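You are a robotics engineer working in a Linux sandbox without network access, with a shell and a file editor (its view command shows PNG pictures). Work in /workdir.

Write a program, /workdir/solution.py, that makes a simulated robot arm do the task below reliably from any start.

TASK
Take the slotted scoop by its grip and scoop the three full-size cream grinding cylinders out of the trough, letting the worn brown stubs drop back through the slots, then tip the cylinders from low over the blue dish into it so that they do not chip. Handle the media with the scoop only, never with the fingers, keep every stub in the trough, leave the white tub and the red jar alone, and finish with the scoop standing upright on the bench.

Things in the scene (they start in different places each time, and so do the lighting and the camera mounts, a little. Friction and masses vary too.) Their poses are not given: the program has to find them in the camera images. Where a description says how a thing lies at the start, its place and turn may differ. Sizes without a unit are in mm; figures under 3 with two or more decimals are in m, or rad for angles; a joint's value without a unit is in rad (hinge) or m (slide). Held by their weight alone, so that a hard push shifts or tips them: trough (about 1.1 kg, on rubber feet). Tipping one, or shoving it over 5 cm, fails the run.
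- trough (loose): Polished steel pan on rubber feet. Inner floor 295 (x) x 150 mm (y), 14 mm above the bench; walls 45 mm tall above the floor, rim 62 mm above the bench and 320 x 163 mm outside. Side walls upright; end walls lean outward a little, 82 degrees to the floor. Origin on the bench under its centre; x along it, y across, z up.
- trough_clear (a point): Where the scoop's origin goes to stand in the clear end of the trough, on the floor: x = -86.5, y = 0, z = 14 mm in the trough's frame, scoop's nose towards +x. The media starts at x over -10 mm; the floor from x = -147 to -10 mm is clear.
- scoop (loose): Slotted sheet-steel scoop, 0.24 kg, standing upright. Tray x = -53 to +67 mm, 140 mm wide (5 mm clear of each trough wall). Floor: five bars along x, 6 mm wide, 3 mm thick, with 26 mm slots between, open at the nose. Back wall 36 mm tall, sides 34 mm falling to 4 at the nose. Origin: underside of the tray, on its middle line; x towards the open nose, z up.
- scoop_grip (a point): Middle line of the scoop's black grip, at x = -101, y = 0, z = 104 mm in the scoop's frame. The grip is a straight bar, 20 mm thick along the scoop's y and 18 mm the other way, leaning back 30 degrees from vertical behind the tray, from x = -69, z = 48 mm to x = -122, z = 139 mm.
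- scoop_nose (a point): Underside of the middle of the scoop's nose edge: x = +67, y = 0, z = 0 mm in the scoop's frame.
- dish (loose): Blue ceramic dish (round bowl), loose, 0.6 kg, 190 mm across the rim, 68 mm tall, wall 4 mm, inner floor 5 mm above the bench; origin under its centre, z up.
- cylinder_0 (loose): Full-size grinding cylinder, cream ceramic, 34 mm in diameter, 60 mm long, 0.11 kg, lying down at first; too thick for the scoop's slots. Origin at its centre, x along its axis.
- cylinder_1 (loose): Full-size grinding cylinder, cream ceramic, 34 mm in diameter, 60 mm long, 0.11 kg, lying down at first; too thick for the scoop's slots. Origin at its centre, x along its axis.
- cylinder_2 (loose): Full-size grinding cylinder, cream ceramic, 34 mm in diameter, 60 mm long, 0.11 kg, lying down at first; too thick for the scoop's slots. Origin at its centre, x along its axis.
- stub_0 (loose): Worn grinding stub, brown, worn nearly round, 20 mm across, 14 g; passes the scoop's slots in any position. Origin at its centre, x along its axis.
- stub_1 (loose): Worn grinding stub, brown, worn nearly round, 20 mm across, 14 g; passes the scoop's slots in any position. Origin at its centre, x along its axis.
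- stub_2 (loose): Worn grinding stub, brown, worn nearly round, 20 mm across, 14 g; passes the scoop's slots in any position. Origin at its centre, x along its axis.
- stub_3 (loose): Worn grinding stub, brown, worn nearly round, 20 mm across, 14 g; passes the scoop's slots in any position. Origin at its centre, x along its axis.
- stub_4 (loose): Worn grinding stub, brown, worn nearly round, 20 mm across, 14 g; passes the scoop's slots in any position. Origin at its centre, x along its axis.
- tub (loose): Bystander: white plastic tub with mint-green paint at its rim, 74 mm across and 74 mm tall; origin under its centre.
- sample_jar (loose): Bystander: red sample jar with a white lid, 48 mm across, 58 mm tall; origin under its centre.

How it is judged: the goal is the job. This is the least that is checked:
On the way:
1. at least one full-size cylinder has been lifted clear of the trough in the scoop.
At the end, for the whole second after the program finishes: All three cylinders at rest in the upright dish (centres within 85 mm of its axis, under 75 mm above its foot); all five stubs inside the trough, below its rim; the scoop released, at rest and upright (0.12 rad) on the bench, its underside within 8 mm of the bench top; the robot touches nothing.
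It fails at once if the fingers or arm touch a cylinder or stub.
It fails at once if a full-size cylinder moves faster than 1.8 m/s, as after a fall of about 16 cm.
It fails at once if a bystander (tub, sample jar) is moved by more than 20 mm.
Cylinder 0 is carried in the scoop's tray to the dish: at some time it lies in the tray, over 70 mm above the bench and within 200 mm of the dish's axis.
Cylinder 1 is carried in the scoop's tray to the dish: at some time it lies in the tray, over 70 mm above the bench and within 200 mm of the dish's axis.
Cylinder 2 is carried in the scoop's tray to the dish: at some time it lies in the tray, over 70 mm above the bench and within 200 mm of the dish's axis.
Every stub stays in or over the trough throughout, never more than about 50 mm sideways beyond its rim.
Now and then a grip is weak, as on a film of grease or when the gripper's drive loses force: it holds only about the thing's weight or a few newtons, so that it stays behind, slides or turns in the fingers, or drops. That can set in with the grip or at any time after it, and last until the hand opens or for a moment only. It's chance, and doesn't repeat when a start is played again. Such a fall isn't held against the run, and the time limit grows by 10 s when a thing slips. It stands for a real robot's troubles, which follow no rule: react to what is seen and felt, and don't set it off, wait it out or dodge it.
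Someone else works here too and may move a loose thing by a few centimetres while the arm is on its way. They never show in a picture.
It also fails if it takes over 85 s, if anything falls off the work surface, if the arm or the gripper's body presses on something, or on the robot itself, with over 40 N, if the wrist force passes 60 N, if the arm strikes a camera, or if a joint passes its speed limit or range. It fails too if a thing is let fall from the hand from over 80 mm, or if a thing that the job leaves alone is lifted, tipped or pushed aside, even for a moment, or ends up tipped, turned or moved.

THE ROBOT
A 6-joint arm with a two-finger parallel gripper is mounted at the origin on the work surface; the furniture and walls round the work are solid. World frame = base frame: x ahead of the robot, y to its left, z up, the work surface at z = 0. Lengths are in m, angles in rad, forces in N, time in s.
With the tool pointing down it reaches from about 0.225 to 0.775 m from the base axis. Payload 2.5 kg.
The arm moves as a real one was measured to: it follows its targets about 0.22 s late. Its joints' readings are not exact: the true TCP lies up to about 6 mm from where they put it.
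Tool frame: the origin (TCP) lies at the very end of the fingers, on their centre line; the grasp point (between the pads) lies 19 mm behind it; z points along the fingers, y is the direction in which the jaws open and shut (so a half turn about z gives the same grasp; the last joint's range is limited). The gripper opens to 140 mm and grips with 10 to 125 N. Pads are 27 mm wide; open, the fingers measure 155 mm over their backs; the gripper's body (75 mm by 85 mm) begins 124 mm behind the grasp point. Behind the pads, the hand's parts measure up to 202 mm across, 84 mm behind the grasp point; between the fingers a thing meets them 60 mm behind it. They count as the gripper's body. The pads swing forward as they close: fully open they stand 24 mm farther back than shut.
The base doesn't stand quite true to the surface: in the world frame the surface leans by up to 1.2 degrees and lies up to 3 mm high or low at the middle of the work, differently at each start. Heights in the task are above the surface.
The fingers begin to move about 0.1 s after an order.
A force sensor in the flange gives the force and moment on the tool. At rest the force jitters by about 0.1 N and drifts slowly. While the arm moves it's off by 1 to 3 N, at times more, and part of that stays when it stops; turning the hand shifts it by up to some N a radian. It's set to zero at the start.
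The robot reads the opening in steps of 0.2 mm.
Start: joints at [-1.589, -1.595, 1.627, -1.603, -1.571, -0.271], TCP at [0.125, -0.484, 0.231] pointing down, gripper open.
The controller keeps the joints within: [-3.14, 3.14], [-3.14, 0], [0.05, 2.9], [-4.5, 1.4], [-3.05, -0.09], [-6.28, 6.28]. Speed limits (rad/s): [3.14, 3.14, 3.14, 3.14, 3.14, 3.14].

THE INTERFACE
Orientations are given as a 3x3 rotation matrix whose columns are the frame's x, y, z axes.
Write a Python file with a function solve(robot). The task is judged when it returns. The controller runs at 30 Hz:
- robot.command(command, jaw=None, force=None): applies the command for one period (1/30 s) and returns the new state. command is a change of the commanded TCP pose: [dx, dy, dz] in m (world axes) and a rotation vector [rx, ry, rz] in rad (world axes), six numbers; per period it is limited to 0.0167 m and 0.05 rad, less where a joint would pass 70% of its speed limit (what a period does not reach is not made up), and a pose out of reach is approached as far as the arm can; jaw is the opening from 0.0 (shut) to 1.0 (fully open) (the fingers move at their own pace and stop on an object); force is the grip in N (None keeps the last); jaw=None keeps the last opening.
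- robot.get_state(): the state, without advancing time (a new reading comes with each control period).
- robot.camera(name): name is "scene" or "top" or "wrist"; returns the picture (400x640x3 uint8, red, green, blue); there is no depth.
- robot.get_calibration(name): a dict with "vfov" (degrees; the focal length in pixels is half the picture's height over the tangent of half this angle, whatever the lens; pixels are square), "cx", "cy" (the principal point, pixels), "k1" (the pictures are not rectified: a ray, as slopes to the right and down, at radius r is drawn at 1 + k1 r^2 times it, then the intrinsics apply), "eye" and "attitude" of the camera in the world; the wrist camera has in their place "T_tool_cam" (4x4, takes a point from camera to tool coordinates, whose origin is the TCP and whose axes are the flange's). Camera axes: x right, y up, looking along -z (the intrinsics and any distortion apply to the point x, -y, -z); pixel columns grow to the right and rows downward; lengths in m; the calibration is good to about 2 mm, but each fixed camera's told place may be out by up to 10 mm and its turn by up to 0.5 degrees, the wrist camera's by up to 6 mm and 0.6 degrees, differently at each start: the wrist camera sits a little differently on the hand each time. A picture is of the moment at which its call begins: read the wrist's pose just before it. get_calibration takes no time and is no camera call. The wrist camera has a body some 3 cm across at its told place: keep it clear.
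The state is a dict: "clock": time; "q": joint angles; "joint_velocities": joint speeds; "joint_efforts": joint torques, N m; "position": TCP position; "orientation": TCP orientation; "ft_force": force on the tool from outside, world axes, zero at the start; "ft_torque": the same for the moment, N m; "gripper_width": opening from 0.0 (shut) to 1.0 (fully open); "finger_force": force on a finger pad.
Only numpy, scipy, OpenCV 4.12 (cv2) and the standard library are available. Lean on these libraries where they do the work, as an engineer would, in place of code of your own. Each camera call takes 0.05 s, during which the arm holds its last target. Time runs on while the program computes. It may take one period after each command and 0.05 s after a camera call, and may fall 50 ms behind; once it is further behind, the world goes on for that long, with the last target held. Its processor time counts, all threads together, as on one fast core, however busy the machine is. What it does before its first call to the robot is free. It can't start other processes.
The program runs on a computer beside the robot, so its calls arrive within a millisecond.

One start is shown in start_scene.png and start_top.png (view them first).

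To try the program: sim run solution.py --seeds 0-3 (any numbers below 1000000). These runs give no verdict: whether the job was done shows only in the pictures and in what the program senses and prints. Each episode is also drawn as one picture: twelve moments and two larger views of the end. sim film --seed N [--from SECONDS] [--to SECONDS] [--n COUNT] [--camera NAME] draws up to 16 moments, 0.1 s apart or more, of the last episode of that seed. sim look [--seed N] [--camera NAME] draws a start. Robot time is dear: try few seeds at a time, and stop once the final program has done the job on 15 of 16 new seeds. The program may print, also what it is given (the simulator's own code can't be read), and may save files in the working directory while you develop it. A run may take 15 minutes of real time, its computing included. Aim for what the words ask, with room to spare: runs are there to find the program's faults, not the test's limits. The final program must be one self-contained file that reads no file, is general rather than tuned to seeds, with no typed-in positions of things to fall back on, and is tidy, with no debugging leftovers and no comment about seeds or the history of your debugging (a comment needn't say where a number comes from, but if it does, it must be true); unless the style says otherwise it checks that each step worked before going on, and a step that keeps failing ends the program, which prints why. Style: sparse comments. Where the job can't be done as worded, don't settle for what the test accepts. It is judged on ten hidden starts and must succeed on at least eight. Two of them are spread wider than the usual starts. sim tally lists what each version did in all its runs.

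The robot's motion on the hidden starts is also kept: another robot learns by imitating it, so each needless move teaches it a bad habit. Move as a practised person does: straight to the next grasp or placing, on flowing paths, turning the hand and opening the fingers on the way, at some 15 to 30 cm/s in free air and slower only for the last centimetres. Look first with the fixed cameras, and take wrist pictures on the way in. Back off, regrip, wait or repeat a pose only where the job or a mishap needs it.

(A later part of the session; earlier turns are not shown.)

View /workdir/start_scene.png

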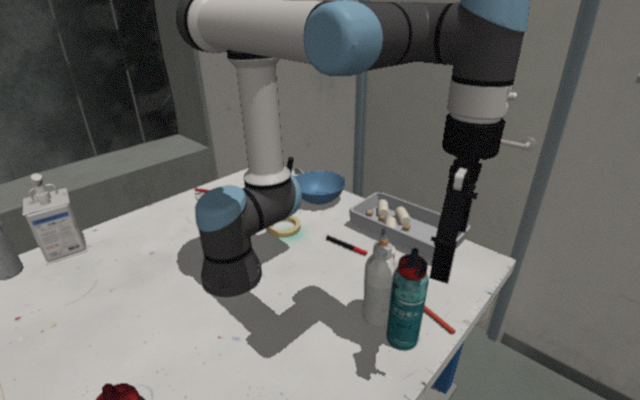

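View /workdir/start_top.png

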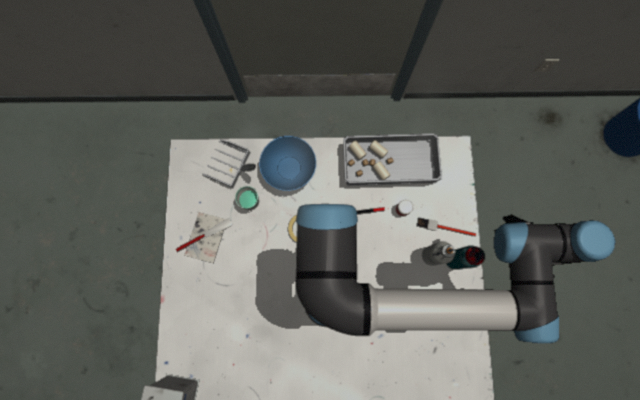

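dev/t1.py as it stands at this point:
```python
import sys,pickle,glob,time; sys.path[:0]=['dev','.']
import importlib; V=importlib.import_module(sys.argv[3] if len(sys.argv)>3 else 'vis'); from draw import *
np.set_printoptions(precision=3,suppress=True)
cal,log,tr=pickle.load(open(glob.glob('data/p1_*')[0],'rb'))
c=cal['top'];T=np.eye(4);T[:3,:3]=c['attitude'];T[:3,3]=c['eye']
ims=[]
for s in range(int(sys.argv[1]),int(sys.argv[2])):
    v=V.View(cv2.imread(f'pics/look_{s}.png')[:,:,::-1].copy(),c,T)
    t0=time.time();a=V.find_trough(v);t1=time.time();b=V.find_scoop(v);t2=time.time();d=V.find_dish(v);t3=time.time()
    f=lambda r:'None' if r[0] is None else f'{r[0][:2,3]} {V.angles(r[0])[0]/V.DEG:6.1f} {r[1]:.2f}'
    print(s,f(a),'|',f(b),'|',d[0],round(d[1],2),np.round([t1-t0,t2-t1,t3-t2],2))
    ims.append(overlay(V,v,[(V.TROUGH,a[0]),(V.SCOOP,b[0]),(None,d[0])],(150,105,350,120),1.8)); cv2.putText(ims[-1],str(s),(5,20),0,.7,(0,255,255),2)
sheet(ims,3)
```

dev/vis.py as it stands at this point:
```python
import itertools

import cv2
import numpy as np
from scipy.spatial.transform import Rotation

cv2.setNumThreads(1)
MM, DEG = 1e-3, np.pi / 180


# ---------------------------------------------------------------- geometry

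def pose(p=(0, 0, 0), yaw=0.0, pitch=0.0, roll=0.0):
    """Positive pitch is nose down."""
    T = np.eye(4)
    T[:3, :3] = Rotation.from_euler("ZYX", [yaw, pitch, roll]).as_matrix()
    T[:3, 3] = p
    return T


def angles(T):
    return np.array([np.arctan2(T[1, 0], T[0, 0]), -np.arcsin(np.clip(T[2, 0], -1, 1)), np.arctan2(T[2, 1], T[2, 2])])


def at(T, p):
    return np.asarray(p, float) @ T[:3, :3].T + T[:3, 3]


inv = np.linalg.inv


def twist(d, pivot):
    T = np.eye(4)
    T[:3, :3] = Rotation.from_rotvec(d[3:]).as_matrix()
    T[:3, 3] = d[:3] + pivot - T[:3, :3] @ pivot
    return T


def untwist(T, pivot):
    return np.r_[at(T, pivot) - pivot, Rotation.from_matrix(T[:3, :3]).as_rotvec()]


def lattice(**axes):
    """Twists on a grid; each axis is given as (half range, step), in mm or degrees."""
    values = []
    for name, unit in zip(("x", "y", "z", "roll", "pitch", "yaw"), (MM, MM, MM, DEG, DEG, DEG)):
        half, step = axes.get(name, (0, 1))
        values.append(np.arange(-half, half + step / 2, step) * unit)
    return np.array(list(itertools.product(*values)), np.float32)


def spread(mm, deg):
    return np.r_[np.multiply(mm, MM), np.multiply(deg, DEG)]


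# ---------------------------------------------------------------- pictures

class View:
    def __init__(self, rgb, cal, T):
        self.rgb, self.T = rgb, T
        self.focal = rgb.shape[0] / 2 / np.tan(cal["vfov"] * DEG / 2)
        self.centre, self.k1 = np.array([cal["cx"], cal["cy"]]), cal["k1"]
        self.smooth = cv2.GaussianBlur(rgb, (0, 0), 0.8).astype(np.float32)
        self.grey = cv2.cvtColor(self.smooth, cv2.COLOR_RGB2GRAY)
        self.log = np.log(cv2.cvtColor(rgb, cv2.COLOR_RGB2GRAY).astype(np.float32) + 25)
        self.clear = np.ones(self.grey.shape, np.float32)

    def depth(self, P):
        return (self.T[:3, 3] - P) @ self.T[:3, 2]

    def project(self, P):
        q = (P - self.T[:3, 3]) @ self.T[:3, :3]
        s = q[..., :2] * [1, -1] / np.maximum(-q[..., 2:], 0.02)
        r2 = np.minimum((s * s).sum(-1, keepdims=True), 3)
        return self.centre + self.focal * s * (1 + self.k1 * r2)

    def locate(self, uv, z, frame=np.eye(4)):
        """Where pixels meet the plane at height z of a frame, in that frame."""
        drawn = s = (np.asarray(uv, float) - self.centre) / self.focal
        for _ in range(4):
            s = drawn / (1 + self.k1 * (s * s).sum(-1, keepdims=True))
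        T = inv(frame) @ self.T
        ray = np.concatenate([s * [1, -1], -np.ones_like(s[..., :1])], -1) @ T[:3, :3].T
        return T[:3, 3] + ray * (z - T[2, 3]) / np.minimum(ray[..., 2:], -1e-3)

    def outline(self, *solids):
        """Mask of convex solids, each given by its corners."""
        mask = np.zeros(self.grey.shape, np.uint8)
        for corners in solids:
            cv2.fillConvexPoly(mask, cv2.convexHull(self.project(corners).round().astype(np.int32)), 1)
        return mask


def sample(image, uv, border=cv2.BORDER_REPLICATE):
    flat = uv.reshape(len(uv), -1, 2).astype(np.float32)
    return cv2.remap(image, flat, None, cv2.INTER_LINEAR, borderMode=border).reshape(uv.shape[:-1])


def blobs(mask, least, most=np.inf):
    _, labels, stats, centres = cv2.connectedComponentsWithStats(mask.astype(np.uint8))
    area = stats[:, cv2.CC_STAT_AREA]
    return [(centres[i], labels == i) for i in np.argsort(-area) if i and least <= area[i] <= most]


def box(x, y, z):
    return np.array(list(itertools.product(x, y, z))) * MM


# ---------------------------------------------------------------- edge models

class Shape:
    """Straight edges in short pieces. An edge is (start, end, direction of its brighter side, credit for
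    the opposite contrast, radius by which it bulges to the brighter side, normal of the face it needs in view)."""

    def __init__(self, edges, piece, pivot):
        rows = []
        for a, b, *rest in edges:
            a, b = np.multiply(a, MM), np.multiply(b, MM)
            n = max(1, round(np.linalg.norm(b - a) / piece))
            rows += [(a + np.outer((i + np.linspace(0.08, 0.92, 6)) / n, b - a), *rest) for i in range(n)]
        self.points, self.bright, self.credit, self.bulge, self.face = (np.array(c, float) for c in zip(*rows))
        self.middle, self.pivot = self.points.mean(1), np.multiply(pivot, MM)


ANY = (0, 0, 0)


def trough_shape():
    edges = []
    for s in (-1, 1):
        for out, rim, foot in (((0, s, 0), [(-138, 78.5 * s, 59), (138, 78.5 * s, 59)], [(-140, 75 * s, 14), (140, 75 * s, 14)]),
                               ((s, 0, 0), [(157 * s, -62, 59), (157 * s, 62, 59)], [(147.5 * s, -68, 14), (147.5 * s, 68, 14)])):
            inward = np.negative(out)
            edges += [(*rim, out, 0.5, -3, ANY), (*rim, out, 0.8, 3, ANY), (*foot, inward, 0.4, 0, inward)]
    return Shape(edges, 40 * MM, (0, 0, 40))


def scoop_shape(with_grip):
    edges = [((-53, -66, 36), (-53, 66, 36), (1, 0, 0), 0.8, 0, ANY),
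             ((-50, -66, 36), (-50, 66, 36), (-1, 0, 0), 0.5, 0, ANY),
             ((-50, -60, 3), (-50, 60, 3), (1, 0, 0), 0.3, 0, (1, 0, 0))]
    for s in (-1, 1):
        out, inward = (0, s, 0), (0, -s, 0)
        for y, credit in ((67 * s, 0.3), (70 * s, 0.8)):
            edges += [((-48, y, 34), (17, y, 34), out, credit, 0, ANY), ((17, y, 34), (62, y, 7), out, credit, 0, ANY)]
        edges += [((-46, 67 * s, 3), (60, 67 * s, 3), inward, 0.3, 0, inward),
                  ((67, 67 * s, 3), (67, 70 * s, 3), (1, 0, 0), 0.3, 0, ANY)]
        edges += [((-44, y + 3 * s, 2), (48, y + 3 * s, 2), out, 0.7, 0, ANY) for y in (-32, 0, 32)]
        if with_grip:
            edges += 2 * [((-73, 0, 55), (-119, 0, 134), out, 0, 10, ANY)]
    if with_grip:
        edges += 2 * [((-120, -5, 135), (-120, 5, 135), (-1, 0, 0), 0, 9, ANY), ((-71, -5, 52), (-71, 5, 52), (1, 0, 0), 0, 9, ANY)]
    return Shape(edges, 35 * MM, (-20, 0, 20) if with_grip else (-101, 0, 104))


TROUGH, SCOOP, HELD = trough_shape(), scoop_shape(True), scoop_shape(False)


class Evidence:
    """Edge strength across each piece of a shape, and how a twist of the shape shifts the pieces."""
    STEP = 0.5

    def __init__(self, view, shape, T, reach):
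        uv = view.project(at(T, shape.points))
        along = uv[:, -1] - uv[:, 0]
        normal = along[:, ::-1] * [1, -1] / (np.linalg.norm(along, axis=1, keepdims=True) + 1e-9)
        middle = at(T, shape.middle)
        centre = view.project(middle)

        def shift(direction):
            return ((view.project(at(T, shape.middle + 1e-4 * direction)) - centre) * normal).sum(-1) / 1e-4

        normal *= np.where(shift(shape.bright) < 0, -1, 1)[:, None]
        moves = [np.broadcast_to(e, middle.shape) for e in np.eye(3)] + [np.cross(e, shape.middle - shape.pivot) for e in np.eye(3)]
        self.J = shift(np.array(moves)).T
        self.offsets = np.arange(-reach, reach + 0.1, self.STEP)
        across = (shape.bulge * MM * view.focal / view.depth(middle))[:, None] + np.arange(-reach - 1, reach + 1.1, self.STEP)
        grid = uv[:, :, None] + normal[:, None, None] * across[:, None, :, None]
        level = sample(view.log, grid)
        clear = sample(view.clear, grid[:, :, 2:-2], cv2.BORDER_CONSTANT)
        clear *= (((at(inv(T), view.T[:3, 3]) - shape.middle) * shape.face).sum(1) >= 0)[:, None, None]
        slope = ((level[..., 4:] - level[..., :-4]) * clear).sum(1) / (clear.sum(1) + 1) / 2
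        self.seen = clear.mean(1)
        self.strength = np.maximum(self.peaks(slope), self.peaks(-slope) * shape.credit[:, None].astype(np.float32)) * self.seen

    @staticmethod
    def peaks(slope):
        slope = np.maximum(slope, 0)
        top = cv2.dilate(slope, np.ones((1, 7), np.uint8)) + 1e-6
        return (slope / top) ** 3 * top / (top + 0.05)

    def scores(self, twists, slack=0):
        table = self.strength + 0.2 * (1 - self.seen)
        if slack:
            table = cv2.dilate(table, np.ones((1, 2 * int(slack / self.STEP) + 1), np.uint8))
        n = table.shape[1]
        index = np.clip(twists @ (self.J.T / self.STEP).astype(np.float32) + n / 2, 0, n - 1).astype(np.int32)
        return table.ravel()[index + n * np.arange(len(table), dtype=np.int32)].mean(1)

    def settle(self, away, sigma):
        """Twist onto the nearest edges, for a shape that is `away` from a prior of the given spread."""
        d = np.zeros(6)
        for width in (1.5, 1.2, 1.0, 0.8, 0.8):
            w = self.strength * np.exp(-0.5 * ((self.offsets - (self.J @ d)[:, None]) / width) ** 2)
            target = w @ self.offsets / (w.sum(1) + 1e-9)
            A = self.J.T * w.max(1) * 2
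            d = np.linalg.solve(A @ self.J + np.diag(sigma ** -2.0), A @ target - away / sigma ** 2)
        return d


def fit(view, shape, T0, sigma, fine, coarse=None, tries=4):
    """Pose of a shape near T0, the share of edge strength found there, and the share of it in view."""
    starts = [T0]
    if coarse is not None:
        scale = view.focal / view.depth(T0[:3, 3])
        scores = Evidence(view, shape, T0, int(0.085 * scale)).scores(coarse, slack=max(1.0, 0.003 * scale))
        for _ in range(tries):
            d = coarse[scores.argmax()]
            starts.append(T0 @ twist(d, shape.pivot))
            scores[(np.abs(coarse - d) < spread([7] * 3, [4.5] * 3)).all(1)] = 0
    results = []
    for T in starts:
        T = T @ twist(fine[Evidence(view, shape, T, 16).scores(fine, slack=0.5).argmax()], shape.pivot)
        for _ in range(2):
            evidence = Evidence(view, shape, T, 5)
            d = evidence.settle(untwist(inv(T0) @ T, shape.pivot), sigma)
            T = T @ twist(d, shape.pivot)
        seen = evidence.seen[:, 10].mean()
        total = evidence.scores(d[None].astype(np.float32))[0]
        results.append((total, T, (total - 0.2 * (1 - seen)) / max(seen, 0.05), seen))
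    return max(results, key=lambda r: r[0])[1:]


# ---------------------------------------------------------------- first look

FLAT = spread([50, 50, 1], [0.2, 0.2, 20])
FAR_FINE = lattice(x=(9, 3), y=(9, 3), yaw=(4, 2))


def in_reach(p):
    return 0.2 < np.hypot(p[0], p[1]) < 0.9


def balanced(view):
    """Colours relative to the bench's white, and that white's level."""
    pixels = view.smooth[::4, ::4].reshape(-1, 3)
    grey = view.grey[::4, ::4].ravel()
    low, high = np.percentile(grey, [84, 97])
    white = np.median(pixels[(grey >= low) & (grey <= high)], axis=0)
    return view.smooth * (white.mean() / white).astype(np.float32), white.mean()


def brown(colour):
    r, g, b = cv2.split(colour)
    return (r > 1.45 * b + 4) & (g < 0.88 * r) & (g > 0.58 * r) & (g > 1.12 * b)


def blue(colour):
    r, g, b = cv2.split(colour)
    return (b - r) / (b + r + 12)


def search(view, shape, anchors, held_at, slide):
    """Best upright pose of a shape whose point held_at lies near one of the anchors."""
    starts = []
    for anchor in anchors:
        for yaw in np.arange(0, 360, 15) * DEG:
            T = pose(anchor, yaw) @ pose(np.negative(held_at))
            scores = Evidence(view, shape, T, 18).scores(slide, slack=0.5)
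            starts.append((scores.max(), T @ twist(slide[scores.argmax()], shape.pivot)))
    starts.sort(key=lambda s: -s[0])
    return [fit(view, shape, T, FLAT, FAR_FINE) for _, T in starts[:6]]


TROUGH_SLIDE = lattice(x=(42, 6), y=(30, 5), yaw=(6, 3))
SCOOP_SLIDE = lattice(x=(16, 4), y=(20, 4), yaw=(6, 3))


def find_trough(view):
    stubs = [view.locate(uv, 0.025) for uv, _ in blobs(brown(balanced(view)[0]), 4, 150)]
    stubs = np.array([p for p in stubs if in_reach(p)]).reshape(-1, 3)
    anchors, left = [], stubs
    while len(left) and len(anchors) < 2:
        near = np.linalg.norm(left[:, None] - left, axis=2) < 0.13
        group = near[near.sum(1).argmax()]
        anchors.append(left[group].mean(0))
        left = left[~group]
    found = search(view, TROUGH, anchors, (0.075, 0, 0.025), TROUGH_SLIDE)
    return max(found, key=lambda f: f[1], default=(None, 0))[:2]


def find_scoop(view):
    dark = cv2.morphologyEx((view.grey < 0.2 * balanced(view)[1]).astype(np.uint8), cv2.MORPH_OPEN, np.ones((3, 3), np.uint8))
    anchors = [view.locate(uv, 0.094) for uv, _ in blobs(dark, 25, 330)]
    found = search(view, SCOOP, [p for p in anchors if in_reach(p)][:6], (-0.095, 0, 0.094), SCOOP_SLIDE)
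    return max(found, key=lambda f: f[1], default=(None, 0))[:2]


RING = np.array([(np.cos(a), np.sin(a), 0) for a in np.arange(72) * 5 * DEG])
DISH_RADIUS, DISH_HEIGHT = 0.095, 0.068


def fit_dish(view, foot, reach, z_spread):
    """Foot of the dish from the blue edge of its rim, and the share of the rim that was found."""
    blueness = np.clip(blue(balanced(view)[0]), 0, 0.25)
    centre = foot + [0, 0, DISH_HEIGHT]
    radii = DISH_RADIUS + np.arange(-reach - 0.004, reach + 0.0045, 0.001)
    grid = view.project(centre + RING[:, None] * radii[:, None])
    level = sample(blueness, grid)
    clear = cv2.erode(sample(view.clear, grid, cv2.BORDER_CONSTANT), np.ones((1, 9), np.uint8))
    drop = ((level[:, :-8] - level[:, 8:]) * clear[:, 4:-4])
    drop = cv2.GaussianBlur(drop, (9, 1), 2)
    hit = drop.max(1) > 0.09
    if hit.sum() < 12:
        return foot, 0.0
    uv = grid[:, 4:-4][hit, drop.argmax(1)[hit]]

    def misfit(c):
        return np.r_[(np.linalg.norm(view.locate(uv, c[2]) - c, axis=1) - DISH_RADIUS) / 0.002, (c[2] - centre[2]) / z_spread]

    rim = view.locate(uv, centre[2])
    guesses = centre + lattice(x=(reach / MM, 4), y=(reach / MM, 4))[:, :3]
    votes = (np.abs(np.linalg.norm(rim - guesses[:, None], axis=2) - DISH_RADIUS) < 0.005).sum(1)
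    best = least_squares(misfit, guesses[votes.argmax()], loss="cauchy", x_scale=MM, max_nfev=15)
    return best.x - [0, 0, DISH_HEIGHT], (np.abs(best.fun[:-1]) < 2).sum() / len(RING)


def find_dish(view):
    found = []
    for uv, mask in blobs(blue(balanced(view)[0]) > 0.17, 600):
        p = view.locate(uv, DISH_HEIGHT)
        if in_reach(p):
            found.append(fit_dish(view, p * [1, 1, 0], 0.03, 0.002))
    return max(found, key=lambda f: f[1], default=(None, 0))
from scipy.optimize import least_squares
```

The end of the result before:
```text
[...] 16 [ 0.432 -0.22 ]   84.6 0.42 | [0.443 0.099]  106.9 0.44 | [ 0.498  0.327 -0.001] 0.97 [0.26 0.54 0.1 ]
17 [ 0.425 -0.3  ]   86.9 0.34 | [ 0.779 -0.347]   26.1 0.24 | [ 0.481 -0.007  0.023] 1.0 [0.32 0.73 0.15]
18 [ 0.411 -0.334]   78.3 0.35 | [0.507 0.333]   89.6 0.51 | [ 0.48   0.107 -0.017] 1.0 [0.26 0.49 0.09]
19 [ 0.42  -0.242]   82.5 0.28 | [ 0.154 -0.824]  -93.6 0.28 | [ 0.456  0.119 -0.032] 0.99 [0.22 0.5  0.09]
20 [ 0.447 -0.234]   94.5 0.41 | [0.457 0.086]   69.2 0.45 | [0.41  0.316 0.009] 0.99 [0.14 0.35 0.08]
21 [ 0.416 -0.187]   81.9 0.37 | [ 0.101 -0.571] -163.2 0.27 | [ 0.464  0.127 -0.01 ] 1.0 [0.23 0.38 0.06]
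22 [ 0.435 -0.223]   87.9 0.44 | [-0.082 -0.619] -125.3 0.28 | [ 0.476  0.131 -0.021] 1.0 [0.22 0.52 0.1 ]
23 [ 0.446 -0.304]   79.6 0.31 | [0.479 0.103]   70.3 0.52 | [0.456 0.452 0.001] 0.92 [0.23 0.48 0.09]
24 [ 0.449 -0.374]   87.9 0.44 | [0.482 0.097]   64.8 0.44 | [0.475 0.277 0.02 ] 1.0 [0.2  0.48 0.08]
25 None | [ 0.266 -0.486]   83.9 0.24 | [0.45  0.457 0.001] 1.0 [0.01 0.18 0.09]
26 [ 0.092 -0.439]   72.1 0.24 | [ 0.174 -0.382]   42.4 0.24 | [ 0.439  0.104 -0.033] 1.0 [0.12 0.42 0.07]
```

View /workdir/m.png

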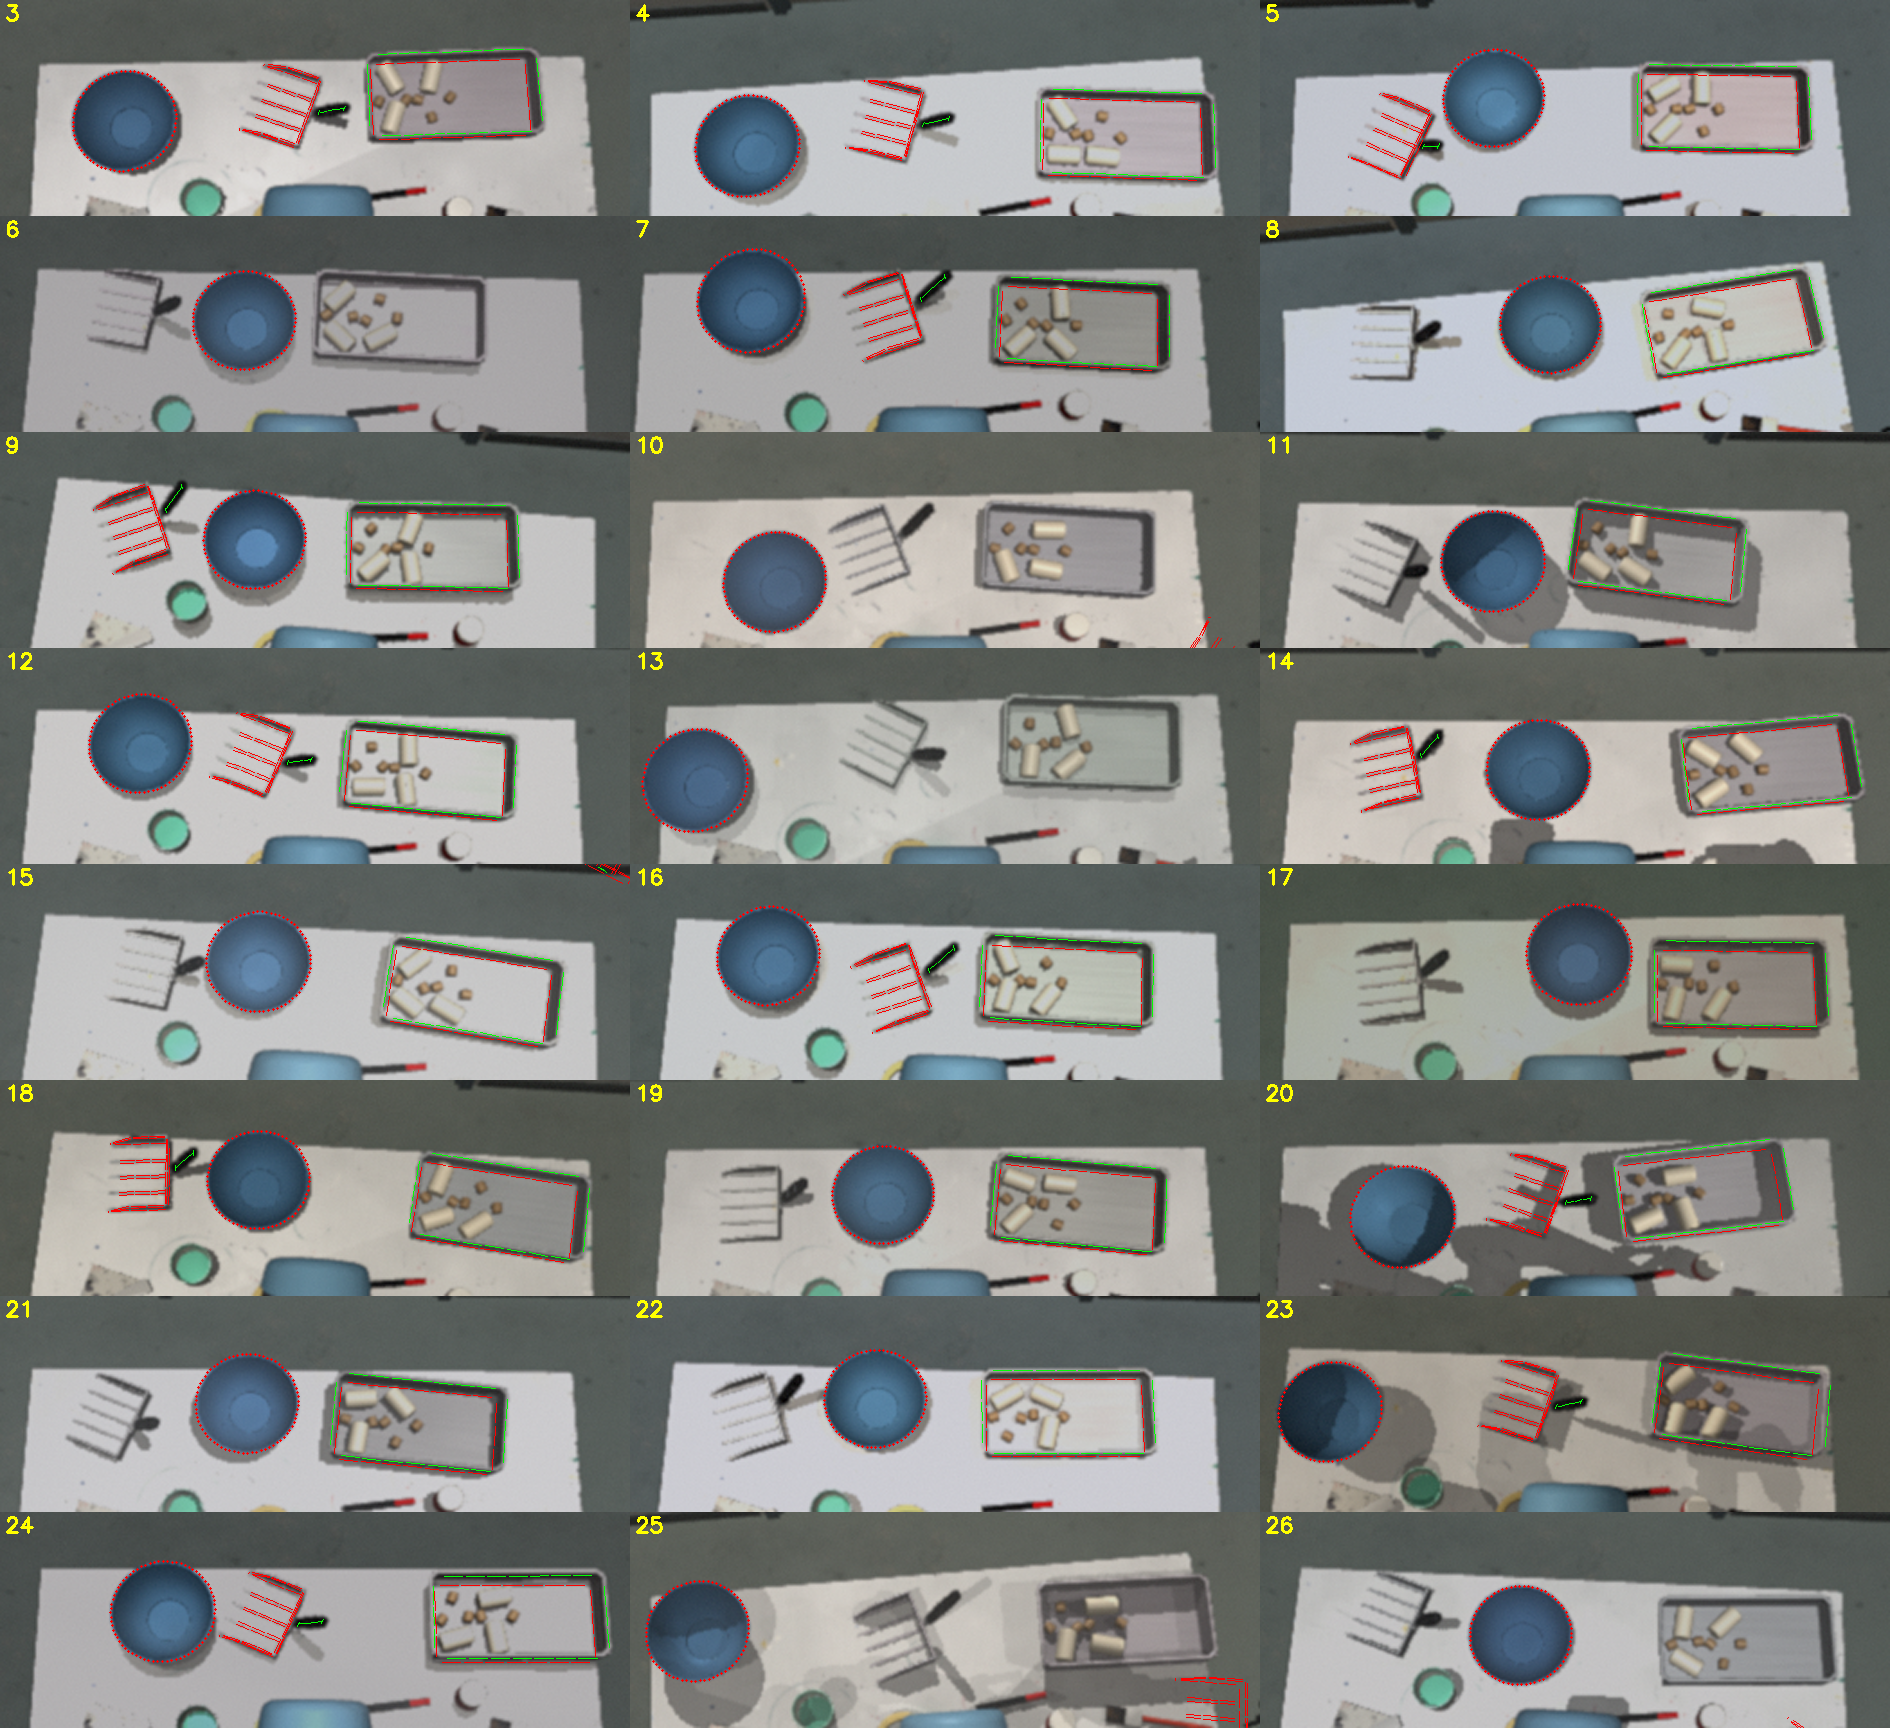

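```bash
cd /workdir; python3 - <<'E'
import re
s=open('dev/vis.py').read()
a=s.index('def balanced'); b=s.index('def search')
s=s[:a]+'''def search'''+s[b+len('def search'):]
s=s.replace('''        self.smooth = cv2.GaussianBlur(rgb, (0, 0), 0.8).astype(np.float32)
        self.grey = cv2.cvtColor(self.smooth, cv2.COLOR_RGB2GRAY)
        self.log = np.log(cv2.cvtColor(rgb, cv2.COLOR_RGB2GRAY).astype(np.float32) + 25)
''','''        smooth = cv2.GaussianBlur(rgb, (0, 0), 0.8)
        pixels = smooth[::5, ::5].reshape(-1, 3)
        level = pixels.mean(1)
        black, low, high = np.percentile(level, [0.3, 86, 97])
        white = np.median(pixels[(level >= low) & (level <= high)], axis=0)
        # Colours run from 0 at the picture's black to 1 at the bench's white.
        self.r, self.g, self.b = (np.maximum(c - np.float32(black), 0) / np.float32(w - black) for c, w in zip(cv2.split(smooth), white))
        self.grey = (self.r + self.g + self.b) / 3
        sharp = np.maximum(cv2.cvtColor(rgb, cv2.COLOR_RGB2GRAY) - np.float32(black), 0)
        self.log = np.log(sharp / np.float32(white.mean() - black) + 0.13)
''')
s=s.replace('''    def depth(self, P):''','''    def brown(self):
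        r, g, b = self.r, self.g, self.b
        return (r > 1.35 * b + 0.03) & (g < 0.88 * r) & (g > 0.55 * r) & (g > 1.1 * b)

    def blueness(self):
        return (self.b - self.r) / (self.b + self.r + 0.06)

    def depth(self, P):''')
s=s.replace("brown(balanced(view)[0])","view.brown()").replace("blue(balanced(view)[0])","view.blueness()")
a=s.index('def search'); b=s.index('TROUGH_SLIDE =')
s=s[:a]+'''def search(view, shape, anchors, held_at, slide, enough):
    """Best upright pose, and its score, of a shape whose point held_at lies near one of the anchors."""
    best = (None, 0.0)
    for anchor in anchors:
        starts = []
        for yaw in np.arange(0, 360, 15) * DEG:
            T = pose(anchor, yaw) @ pose(np.negative(held_at))
            scores = Evidence(view, shape, T, 16).scores(slide, slack=0.5)
            starts.append((scores.max(), T @ twist(slide[scores.argmax()], shape.pivot)))
        starts.sort(key=lambda s: -s[0])
        best = max([best] + [fit(view, shape, T, FLAT, FAR_FINE)[:2] for _, T in starts[:4]], key=lambda f: f[1])
        if best[1] > enough:
            break
    return best


'''+s[b:]
a=s.index('def find_trough'); b=s.index('RING =')
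s=s[:a]+'''def find_trough(view):
    left = np.array([view.locate(uv, 0.025) for uv, _ in blobs(view.brown(), 4, 200)]).reshape(-1, 3)
    left = left[[in_reach(p) for p in left]]
    anchors = []
    while len(left) and len(anchors) < 3:
        near = np.linalg.norm(left[:, None] - left, axis=2) < 0.12
        group = near[near.sum(1).argmax()]
        anchors.append(left[group].mean(0))
        left = left[~group]
    T, score = search(view, TROUGH, anchors, (0.075, 0, 0.025), TROUGH_SLIDE, 0.35)
    return T, score


def find_scoop(view):
    around = cv2.morphologyEx(view.grey, cv2.MORPH_CLOSE, np.ones((15, 15), np.uint8))
    dark = ((view.grey < 0.2) & (view.grey < 0.55 * around)).astype(np.uint8)
    dark = cv2.morphologyEx(dark, cv2.MORPH_OPEN, np.ones((4, 4), np.uint8))
    grips = sorted(blobs(dark, 20, 330), key=lambda b: -(around - view.grey)[b[1]].sum())
    anchors = [p for p in (view.locate(uv, 0.094) for uv, _ in grips) if in_reach(p)]
    return search(view, SCOOP, anchors[:6], (-0.095, 0, 0.094), SCOOP_SLIDE, 0.38)


'''+s[b:]
s=s.replace("return [(centres[i], labels == i) for i","return [(centres[i], labels == i) for i")
s=s.replace("np.r_[(np.linalg.norm(view.locate(uv, c[2]) - c, axis=1) - DISH_RADIUS) / 0.002, (c[2] - centre[2]) / z_spread]","np.r_[np.arctan((np.linalg.norm(view.locate(uv, c[2]) - c, axis=1) - DISH_RADIUS) / 0.002), (c[2] - centre[2]) / z_spread]")
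s=s.replace('loss="cauchy", x_scale=MM, max_nfev=15','x_scale=MM, max_nfev=8').replace("(np.abs(best.fun[:-1]) < 2)","(np.abs(best.fun[:-1]) < 1.1)")
open('dev/vis.py','w').write(s)
E
export OMP_NUM_THREADS=1 OPENBLAS_NUM_THREADS=1;  python3 dev/t1.py 3 27; for s in $(seq 27 62); do sim look --seed $s --camera top >/dev/null; done; python3 dev/t1.py 27 63
```

View /workdir/m.png

```text
3 [ 0.478 -0.255]   89.9 0.36 | [0.476 0.061]   68.8 0.51 | [0.443 0.351 0.001] 1.0 [0.11 0.11 0.07]
4 [ 0.398 -0.329]   86.4 0.40 | [0.449 0.11 ]   74.1 0.47 | [0.396 0.363 0.002] 1.0 [0.16 0.28 0.05]
5 [ 0.45  -0.271]   86.8 0.33 | [0.425 0.347]   65.1 0.49 | [ 0.48   0.151 -0.002] 1.0 [0.36 0.57 0.05]
6 [ 0.467 -0.156]   84.8 0.48 | [0.51  0.361]   77.9 0.49 | [ 0.467  0.131 -0.001] 0.99 [0.11 0.79 0.09]
7 [ 0.452 -0.252]   84.8 0.36 | [0.49  0.113]  105.6 0.46 | [0.52  0.363 0.001] 0.51 [0.2  0.19 0.07]
8 [ 0.449 -0.287]   98.0 0.31 | [0.444 0.363]   87.5 0.45 | [ 0.457  0.048 -0.002] 0.86 [0.54 0.18 0.04]
9 [ 0.44  -0.213]   86.8 0.44 | [0.505 0.348]  107.9 0.52 | [ 0.461  0.112 -0.002] 0.99 [0.19 0.43 0.09]
10 [ 0.433 -0.221]   84.1 0.31 | [0.455 0.142]  107.9 0.52 | [ 0.388  0.315 -0.003] 1.0 [0.39 0.44 0.05]
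11 [ 0.433 -0.149]   80.4 0.47 | [0.435 0.377]   67.5 0.50 | [0.419 0.152 0.001] 1.0 [0.11 0.12 0.07]
12 [ 0.422 -0.206]   82.7 0.30 | [0.476 0.117]   66.5 0.44 | [0.49  0.323 0.001] 1.0 [0.32 0.22 0.06]
13 [ 0.479 -0.274]   85.4 0.33 | [0.498 0.113]   60.2 0.51 | [0.424 0.456 0.001] 0.61 [0.35 0.36 0.1 ]
14 [ 0.431 -0.356]   93.1 0.57 | [0.458 0.358]  100.3 0.58 | [0.431 0.069 0.   ] 1.0 [0.19 0.19 0.1 ]
15 [ 0.413 -0.286]   78.2 0.40 | [0.487 0.32 ]   77.5 0.46 | [0.477 0.105 0.002] 0.88 [0.19 0.72 0.09]
16 [ 0.432 -0.22 ]   84.6 0.43 | [ 0.061 -0.384] -122.9 0.30 | [0.498 0.327 0.001] 1.0 [0.19 0.82 0.05]
17 [ 0.425 -0.3  ]   87.0 0.36 | [0.463 0.351]   94.8 0.55 | [ 0.486 -0.007  0.002] 0.74 [0.12 0.87 0.09]
18 [ 0.411 -0.334]   76.3 0.36 | [0.507 0.333]   89.7 0.53 | [ 0.475  0.105 -0.001] 1.0 [0.18 0.19 0.09]
19 [ 0.42  -0.242]   81.6 0.30 | [ 0.052 -0.374] -128.5 0.29 | [ 0.448  0.114 -0.002] 0.97 [0.58 1.01 0.06]
20 [ 0.447 -0.234]   94.5 0.44 | [0.457 0.086]   69.1 0.52 | [0.41  0.316 0.002] 0.76 [0.11 0.53 0.05]
21 [ 0.416 -0.187]   81.8 0.37 | [ 0.046 -0.574] -138.5 0.27 | [ 0.462  0.127 -0.002] 1.0 [0.12 0.76 0.09]
22 [ 0.435 -0.223]   88.2 0.43 | [0.458 0.372]  105.9 0.47 | [ 0.471  0.129 -0.001] 0.99 [0.19 0.47 0.05]
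23 [ 0.446 -0.304]   79.6 0.33 | [0.479 0.103]   70.4 0.54 | [0.456 0.452 0.002] 0.85 [0.54 0.21 0.07]
24 [ 0.449 -0.374]   88.2 0.44 | [0.482 0.097]   64.8 0.45 | [0.479 0.282 0.002] 0.85 [0.1  0.11 0.05]
25 [ 0.446 -0.329]   90.9 0.46 | [ 0.228 -0.525]  -44.2 0.28 | [0.449 0.456 0.003] 0.93 [0.11 0.96 0.09]
26 [ 0.406 -0.309]   89.9 0.34 | [0.493 0.353]   66.9 0.54 | [ 0.431  0.102 -0.003] 1.0 [0.45 0.32 0.06]
27 [ 0.431 -0.314]   83.5 0.43 | [0.462 0.129]   70.3 0.48 | [0.515 0.397 0.002] 0.97 [0.09 0.19 0.05]
28 [ 0.434 -0.297]   86.1 0.38 | [0.45  0.136]  119.4 0.47 | [0.468 0.454 0.002] 0.67 [0.15 0.33 0.08]
29 [ 0.397 -0.323]   82.9 0.32 | [0.415 0.072]   80.0 0.46 | [ 0.349  0.241 -0.   ] 1.0 [0.42 0.34 0.08]
30 [ 0.467 -0.263]   88.3 0.43 | [0.496 0.364]   66.0 0.50 | [0.487 0.126 0.   ] 1.0 [0.17 0.99 0.09]
31 [ 0.457 -0.198]   92.0 0.36 | [0.476 0.097]   76.1 0.43 | [ 0.408  0.37  -0.002] 1.0 [0.15 0.19 0.04]
32 [ 0.461 -0.318]   89.1 0.44 | [0.447 0.4  ]  101.7 0.50 | [0.461 0.084 0.001] 0.81 [0.09 0.11 0.05]
33 [ 0.382 -0.364]   79.0 0.44 | [0.421 0.071]   85.7 0.44 | [0.455 0.32  0.001] 1.0 [0.09 0.29 0.04]
34 [ 0.461 -0.266]   91.6 0.42 | [0.474 0.38 ]  111.5 0.50 | [ 0.452  0.117 -0.001] 1.0 [0.09 0.47 0.04]
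35 [ 0.425 -0.278]   95.5 0.36 | [ 0.149 -0.819]  -97.7 0.27 | [0.485 0.076 0.001] 1.0 [0.19 0.54 0.05]
36 [ 0.394 -0.298]   83.7 0.40 | [ 0.05 -0.48]  -97.4 0.28 | [ 0.401  0.321 -0.003] 1.0 [0.19 0.55 0.05]
37 [ 0.424 -0.241]   91.2 0.41 | [0.429 0.063]   64.3 0.53 | [0.444 0.459 0.002] 0.74 [0.1  0.2  0.04]
38 [ 0.405 -0.246]   84.1 0.43 | [0.503 0.305]   82.7 0.52 | [0.434 0.04  0.002] 1.0 [0.09 0.38 0.04]
39 [ 0.478 -0.325]   86.3 0.42 | [0.478 0.357]   73.4 0.48 | [ 0.444 -0.013 -0.004] 1.0 [0.09 0.19 0.04]
40 [ 0.366 -0.345]   73.7 0.44 | [0.517 0.343]   71.4 0.56 | [0.456 0.097 0.001] 0.97 [0.1  0.29 0.05]
41 [ 0.423 -0.225]   92.2 0.44 | [0.461 0.345]   94.4 0.58 | [ 0.396  0.083 -0.001] 1.0 [0.09 0.1  0.04]
42 [ 0.415 -0.223]   86.1 0.44 | [ 0.114 -0.439]  113.9 0.27 | [0.491 0.392 0.002] 1.0 [0.09 0.55 0.04]
43 [ 0.437 -0.271]   94.0 0.37 | [0.459 0.087]   74.8 0.50 | [0.483 0.386 0.001] 1.0 [0.1  0.19 0.04]
44 [ 0.423 -0.284]   95.5 0.39 | [0.465 0.089]   79.3 0.47 | [0.469 0.299 0.001] 0.83 [0.09 0.1  0.04]
45 [ 0.438 -0.248]   93.4 0.45 | [0.442 0.378]   95.8 0.54 | [ 0.423  0.102 -0.003] 1.0 [0.09 0.19 0.05]
46 [ 0.444 -0.311]   90.4 0.40 | [0.47  0.095]  104.7 0.47 | [0.498 0.424 0.002] 0.85 [0.1  0.11 0.04]
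47 [ 0.413 -0.344]   90.5 0.36 | [0.481 0.063]  109.0 0.45 | [0.457 0.243 0.002] 0.74 [0.1  0.2  0.05]
48 [ 0.456 -0.293]   93.4 0.40 | [0.438 0.374]   93.8 0.50 | [ 0.454  0.032 -0.002] 1.0 [0.1  0.47 0.04]
49 [ 0.428 -0.303]   87.1 0.40 | [-0.285  0.437] -142.1 0.29 | [0.487 0.239 0.   ] 1.0 [0.09 0.55 0.04]
50 [ 0.435 -0.288]   93.6 0.42 | [0.447 0.068]   90.3 0.51 | [0.439 0.423 0.001] 0.88 [0.1  0.19 0.04]
51 [ 0.456 -0.179]   82.6 0.45 | [0.504 0.356]   99.0 0.51 | [0.487 0.107 0.002] 0.99 [0.19 0.1  0.05]
52 [ 0.429 -0.277]   84.4 0.35 | [0.436 0.13 ]   65.3 0.44 | [0.477 0.314 0.001] 1.0 [0.1  0.21 0.05]
53 [ 0.405 -0.272]   84.6 0.40 | [0.5   0.325]   90.0 0.57 | [0.443 0.071 0.   ] 1.0 [0.1  0.3  0.05]
54 [ 0.441 -0.27 ]   91.5 0.37 | [ 0.034 -0.629] -155.4 0.27 | [ 0.445  0.072 -0.001] 0.89 [0.1  0.59 0.07]
55 [ 0.486 -0.213]   92.1 0.39 | [0.418 0.4  ]  121.5 0.55 | [ 0.381  0.172 -0.001] 1.0 [0.09 0.1  0.05]
56 [ 0.47  -0.321]   96.7 0.39 | [0.448 0.096]   85.6 0.46 | [0.383 0.467 0.001] 1.0 [0.1  0.19 0.04]
57 [ 0.385 -0.356]   81.5 0.36 | [0.46  0.307]   97.4 0.54 | [ 0.435 -0.01  -0.001] 0.97 [0.1  0.1  0.05]
58 [ 0.432 -0.258]   83.0 0.35 | [0.495 0.353]   66.2 0.50 | [0.482 0.094 0.002] 1.0 [0.28 0.38 0.04]
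59 [ 0.473 -0.26 ]   95.1 0.44 | [ 0.291 -0.851]  -74.5 0.28 | [ 0.418  0.132 -0.002] 0.96 [0.1  0.58 0.04]
60 [ 0.439 -0.342]   94.1 0.39 | [ 0.163 -0.477]  -52.8 0.33 | [0.429 0.314 0.002] 1.0 [0.1  0.57 0.05]
61 [ 0.466 -0.291]   90.2 0.40 | [0.477 0.37 ]  113.2 0.48 | [0.482 0.144 0.003] 0.82 [0.1  0.1  0.05]
62 [ 0.43  -0.147]   82.4 0.45 | [0.479 0.375]  106.8 0.50 | [0.418 0.156 0.   ] 1.0 [0.1  0.2  0.04]
```

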